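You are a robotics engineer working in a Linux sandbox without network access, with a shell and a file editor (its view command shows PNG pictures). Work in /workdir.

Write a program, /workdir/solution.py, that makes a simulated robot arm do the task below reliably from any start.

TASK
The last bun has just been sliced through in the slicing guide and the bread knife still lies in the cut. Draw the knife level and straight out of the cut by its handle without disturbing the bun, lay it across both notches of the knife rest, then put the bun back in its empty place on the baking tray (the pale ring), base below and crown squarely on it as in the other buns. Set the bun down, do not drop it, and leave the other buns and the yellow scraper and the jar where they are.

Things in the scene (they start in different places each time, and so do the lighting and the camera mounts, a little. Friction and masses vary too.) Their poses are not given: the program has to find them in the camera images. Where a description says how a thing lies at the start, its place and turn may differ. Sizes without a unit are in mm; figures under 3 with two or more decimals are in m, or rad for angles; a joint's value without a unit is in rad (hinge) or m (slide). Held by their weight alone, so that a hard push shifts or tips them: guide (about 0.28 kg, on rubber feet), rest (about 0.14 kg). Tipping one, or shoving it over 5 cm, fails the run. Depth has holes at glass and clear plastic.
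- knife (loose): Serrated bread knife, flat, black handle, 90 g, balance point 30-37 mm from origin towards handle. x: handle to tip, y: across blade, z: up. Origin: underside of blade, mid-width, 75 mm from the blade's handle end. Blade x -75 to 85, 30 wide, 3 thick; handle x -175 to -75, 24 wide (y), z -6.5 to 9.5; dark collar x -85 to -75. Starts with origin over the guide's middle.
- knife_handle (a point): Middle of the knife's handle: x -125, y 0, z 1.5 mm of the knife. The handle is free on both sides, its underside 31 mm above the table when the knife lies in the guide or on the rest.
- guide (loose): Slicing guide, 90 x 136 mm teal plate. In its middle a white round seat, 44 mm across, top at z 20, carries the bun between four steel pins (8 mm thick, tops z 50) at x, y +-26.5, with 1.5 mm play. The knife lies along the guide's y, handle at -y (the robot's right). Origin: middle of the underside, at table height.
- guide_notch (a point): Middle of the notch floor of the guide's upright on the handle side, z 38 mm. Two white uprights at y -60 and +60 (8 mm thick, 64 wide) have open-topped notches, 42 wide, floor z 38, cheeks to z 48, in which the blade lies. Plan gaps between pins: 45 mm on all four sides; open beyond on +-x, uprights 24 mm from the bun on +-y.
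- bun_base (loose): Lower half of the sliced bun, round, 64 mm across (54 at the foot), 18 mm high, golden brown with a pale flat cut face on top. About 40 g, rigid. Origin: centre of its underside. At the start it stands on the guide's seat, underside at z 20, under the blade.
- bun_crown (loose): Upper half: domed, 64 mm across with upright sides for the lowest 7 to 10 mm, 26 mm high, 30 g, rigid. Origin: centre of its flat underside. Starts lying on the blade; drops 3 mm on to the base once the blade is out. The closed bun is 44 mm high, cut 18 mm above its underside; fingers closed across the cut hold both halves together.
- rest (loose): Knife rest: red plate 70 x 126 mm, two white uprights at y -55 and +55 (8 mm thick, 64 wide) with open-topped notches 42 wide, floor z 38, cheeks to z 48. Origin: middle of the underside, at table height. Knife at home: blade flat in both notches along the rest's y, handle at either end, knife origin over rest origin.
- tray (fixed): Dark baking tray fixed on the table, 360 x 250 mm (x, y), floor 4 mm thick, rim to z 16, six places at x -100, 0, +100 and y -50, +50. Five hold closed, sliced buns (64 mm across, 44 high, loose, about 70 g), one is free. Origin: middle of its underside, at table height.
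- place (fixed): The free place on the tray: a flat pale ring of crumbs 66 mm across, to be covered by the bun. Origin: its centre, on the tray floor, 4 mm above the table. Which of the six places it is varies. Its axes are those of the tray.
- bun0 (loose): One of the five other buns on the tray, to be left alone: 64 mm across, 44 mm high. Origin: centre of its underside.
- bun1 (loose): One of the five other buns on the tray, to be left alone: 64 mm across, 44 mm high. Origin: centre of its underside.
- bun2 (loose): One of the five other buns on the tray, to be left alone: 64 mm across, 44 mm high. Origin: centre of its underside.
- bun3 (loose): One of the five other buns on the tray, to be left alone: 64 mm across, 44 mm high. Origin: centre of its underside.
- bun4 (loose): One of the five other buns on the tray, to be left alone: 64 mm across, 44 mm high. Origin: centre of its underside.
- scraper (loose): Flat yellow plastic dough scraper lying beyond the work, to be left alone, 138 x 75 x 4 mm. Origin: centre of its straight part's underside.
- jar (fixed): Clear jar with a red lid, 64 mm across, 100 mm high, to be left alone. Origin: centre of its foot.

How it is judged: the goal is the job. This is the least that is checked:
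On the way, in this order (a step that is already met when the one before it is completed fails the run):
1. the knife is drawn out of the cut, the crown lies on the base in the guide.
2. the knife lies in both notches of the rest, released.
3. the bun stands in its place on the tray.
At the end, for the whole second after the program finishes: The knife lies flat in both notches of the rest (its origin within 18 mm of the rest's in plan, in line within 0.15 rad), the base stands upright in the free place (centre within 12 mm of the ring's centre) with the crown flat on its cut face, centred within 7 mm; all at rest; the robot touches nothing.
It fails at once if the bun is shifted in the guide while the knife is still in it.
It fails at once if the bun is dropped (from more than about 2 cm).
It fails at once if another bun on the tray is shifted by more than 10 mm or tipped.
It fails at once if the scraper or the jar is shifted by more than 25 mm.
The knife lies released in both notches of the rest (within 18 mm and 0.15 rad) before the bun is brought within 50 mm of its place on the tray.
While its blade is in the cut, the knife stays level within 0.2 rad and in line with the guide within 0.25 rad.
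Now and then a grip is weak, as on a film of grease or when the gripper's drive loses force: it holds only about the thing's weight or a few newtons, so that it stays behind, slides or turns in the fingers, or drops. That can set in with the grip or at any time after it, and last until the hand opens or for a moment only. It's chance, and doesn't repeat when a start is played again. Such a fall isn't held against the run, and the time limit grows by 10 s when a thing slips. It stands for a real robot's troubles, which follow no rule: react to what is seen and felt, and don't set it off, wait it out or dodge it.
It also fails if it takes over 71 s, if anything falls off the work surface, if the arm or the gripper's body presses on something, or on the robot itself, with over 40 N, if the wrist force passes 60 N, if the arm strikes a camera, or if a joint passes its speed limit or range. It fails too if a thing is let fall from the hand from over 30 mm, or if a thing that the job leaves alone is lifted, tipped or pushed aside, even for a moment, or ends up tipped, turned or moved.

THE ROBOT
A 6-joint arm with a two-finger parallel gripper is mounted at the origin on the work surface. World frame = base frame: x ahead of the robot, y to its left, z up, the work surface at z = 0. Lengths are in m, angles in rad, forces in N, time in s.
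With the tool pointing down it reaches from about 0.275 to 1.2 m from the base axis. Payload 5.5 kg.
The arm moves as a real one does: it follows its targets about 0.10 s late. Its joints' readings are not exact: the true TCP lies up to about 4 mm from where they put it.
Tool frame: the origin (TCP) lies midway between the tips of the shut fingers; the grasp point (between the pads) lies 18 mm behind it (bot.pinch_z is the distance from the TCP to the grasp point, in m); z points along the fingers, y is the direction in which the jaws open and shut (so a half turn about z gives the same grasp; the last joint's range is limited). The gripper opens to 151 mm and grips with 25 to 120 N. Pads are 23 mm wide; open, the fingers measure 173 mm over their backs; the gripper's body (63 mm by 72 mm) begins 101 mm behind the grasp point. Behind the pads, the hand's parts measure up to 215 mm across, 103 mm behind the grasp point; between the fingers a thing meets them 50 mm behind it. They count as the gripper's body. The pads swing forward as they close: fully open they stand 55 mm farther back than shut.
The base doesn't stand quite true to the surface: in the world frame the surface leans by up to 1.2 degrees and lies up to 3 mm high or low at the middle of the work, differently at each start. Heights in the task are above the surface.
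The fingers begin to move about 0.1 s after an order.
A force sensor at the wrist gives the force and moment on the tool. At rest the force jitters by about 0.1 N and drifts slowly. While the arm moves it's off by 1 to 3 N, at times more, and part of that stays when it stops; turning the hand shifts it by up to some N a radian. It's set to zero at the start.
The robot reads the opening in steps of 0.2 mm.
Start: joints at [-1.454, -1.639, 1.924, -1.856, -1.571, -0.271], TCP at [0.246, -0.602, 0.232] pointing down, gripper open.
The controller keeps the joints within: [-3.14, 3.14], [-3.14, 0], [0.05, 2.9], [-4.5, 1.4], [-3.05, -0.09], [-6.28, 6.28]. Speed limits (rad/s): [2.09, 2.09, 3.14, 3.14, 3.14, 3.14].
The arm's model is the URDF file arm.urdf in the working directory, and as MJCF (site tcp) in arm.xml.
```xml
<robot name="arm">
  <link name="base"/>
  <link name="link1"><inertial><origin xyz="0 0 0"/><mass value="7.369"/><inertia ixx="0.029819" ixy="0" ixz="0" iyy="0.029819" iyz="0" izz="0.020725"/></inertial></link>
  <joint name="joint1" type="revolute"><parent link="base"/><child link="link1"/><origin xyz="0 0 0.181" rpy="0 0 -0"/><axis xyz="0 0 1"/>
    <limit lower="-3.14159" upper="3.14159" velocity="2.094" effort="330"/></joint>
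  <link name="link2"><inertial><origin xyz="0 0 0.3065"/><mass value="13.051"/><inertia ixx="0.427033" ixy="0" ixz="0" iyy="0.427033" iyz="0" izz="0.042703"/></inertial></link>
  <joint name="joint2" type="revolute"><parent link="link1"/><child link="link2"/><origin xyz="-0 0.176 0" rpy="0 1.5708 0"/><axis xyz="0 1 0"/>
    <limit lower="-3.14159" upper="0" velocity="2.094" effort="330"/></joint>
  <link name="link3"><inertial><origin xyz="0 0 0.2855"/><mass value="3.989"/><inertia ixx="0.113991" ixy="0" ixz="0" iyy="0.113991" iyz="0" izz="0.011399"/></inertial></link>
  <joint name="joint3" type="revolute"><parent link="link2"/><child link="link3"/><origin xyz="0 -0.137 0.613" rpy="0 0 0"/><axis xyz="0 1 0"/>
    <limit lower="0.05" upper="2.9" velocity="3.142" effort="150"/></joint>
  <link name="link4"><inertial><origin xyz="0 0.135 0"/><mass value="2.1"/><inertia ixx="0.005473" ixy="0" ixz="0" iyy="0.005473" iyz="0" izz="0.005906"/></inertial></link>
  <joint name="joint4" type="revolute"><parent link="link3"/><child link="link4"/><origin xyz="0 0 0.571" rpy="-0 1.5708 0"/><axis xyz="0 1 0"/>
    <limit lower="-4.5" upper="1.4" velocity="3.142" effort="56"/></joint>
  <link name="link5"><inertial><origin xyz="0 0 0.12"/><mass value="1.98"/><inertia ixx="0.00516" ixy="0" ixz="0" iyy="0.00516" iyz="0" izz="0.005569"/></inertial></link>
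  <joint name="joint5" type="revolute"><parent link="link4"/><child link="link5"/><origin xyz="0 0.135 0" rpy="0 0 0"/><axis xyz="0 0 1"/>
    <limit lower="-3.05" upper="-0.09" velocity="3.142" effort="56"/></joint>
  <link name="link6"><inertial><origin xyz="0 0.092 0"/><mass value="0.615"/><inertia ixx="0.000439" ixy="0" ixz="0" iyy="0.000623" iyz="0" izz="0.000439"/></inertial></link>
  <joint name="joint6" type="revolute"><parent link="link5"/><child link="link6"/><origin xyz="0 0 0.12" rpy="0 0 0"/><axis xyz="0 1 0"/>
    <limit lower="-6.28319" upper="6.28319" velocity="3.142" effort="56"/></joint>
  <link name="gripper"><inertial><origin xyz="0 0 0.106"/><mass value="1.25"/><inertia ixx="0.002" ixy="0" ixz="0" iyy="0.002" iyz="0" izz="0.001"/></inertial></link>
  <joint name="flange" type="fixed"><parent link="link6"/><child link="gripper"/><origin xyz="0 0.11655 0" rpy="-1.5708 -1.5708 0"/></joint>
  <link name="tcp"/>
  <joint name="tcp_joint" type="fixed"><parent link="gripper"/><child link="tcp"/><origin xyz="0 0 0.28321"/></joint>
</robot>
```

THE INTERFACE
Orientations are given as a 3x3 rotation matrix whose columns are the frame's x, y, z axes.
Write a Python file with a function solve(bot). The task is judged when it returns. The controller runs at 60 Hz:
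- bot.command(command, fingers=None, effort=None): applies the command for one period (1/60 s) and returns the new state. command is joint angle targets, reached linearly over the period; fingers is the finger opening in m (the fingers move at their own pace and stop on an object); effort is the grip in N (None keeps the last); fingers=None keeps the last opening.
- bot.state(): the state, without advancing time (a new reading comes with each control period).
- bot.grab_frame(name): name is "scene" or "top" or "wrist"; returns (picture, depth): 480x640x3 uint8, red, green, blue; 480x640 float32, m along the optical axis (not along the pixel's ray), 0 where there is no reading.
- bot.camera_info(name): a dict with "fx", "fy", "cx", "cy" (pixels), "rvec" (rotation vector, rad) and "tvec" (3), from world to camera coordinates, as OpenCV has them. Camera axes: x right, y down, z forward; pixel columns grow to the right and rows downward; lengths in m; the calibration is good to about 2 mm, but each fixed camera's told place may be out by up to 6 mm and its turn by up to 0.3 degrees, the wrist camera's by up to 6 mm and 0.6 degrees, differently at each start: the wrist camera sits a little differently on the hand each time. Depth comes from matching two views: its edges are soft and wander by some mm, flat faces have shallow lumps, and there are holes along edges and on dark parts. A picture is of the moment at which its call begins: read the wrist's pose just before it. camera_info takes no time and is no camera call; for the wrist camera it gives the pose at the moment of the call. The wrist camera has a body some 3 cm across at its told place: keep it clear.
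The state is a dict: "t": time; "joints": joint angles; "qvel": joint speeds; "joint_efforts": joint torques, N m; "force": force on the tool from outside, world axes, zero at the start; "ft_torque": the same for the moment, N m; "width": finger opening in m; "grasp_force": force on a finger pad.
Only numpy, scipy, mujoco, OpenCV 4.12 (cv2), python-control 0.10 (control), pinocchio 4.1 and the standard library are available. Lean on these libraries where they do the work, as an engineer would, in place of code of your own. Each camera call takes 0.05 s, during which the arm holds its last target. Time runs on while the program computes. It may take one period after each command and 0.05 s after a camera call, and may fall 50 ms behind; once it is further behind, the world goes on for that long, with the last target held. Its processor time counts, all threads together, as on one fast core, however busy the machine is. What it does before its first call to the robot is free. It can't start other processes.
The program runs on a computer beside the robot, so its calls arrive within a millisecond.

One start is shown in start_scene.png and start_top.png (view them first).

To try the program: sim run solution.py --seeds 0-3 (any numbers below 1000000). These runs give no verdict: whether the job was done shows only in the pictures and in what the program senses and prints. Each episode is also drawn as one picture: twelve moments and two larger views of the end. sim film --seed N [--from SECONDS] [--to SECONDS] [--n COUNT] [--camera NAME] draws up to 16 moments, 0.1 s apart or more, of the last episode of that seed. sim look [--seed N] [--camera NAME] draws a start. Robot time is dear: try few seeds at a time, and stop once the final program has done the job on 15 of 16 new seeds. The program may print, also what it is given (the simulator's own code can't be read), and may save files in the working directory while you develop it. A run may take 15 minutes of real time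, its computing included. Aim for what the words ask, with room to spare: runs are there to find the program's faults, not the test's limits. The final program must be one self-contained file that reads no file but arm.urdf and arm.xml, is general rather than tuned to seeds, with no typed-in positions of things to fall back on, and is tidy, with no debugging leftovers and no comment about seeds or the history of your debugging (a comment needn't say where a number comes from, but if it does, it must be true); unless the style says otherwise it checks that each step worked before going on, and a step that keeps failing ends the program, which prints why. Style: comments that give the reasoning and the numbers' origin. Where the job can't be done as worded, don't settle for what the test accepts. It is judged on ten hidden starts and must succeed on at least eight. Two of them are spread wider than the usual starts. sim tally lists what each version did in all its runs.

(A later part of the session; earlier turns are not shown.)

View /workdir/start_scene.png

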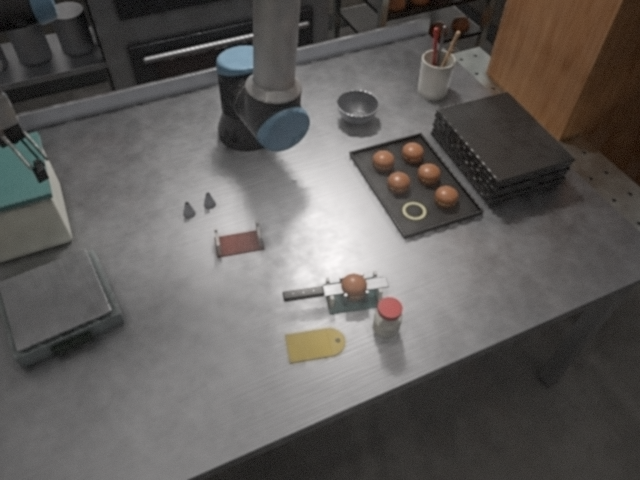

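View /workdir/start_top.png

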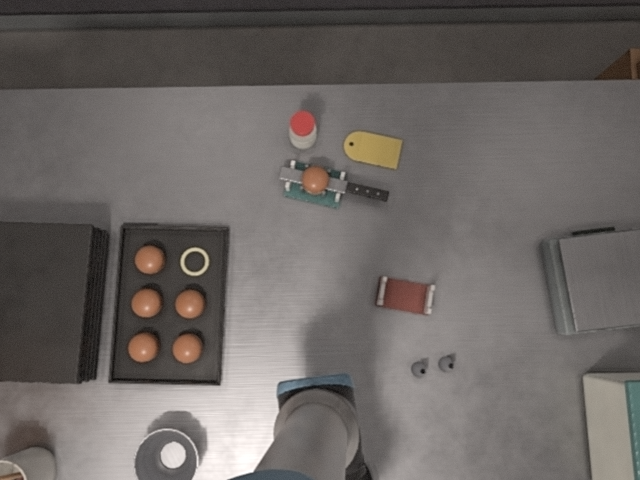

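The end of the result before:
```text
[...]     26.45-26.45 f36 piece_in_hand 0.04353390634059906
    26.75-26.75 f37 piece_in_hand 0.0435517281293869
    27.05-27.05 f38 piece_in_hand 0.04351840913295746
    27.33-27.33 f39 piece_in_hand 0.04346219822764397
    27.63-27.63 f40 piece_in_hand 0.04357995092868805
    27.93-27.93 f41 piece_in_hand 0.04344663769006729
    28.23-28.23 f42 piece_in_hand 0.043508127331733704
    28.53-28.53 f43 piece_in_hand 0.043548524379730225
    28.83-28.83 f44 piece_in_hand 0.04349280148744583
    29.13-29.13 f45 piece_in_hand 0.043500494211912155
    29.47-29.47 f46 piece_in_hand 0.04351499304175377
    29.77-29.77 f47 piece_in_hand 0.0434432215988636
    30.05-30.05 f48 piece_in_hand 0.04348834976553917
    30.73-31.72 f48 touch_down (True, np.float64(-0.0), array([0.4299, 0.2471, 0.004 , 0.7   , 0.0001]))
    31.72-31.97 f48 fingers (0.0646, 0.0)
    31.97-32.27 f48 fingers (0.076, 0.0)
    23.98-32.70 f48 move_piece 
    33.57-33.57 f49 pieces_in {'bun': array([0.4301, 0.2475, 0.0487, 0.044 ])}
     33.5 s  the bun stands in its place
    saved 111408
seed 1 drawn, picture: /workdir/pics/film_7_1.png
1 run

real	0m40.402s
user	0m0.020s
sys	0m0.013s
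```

View /workdir/pics/film_7_1.png

```bash
cd /workdir; ls -la d; sim film --seed 1 --from 8.5 --to 33 --n 16 --camera wrist
```

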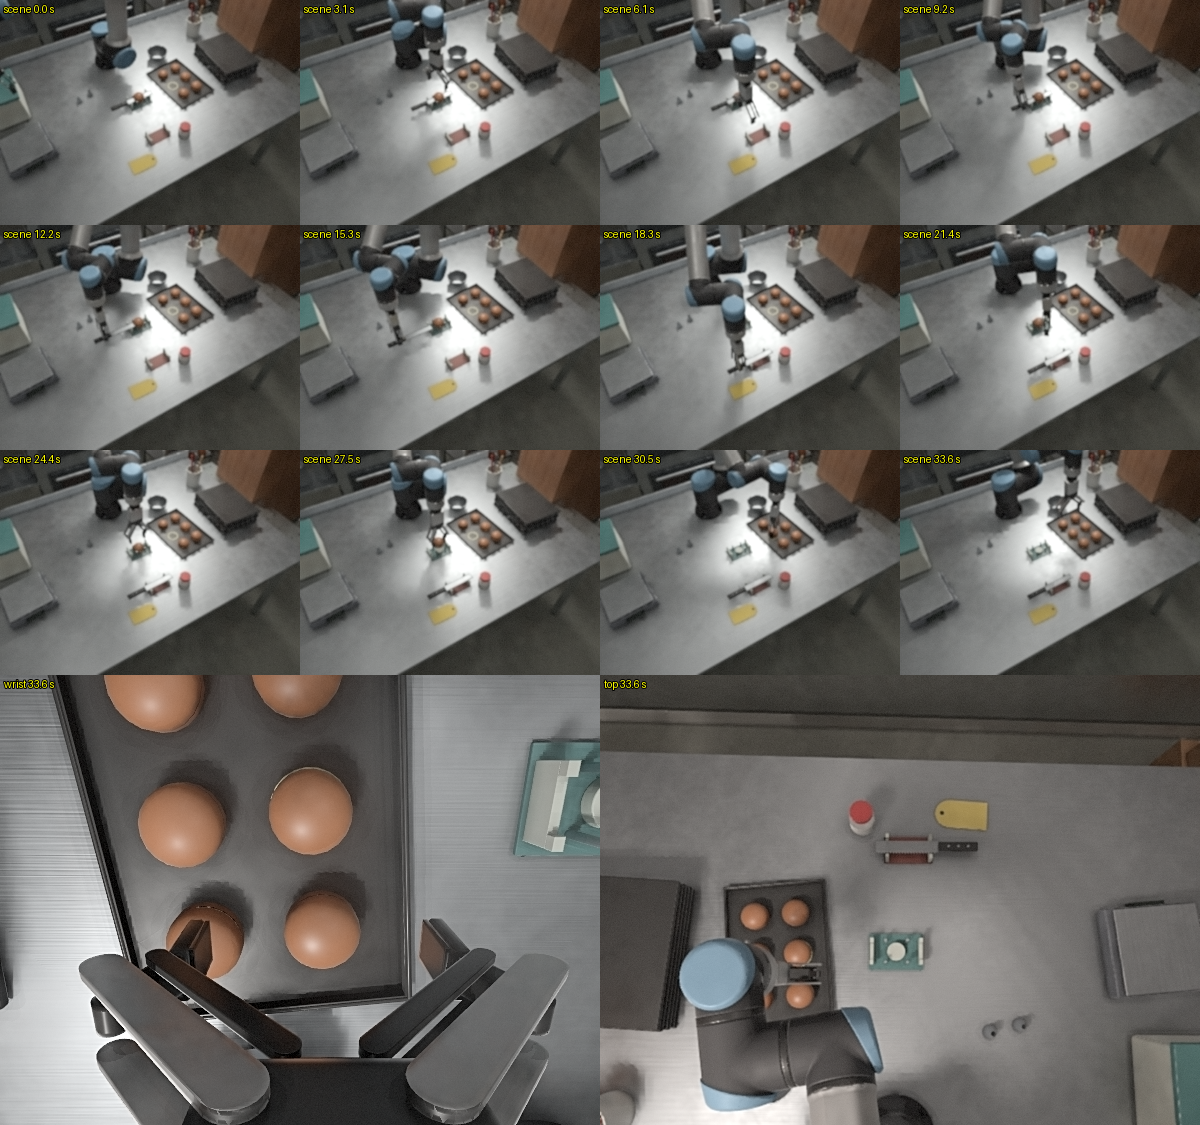

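```text
total 187488
drwxr-xr-x 2 agent agent     4096 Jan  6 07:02 .
drwxr-xr-x 6 agent agent     4096 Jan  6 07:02 ..
-rw-r--r-- 1 agent agent 15056486 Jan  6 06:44 p0.pkl
-rw-r--r-- 1 agent agent 27963956 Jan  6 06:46 p1_4267.pkl
-rw-r--r-- 1 agent agent 27963956 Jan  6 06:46 p1_5051.pkl
-rw-r--r-- 1 agent agent 27963956 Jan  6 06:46 p1_5650.pkl
-rw-r--r-- 1 agent agent 12953505 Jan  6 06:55 p2_4843.pkl
-rw-r--r-- 1 agent agent 12952569 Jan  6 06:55 p2_5820.pkl
-rw-r--r-- 1 agent agent 67108864 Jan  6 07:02 r_111408.pkl
picture: /workdir/pics/part_0_1.png
```

View /workdir/pics/part_0_1.png

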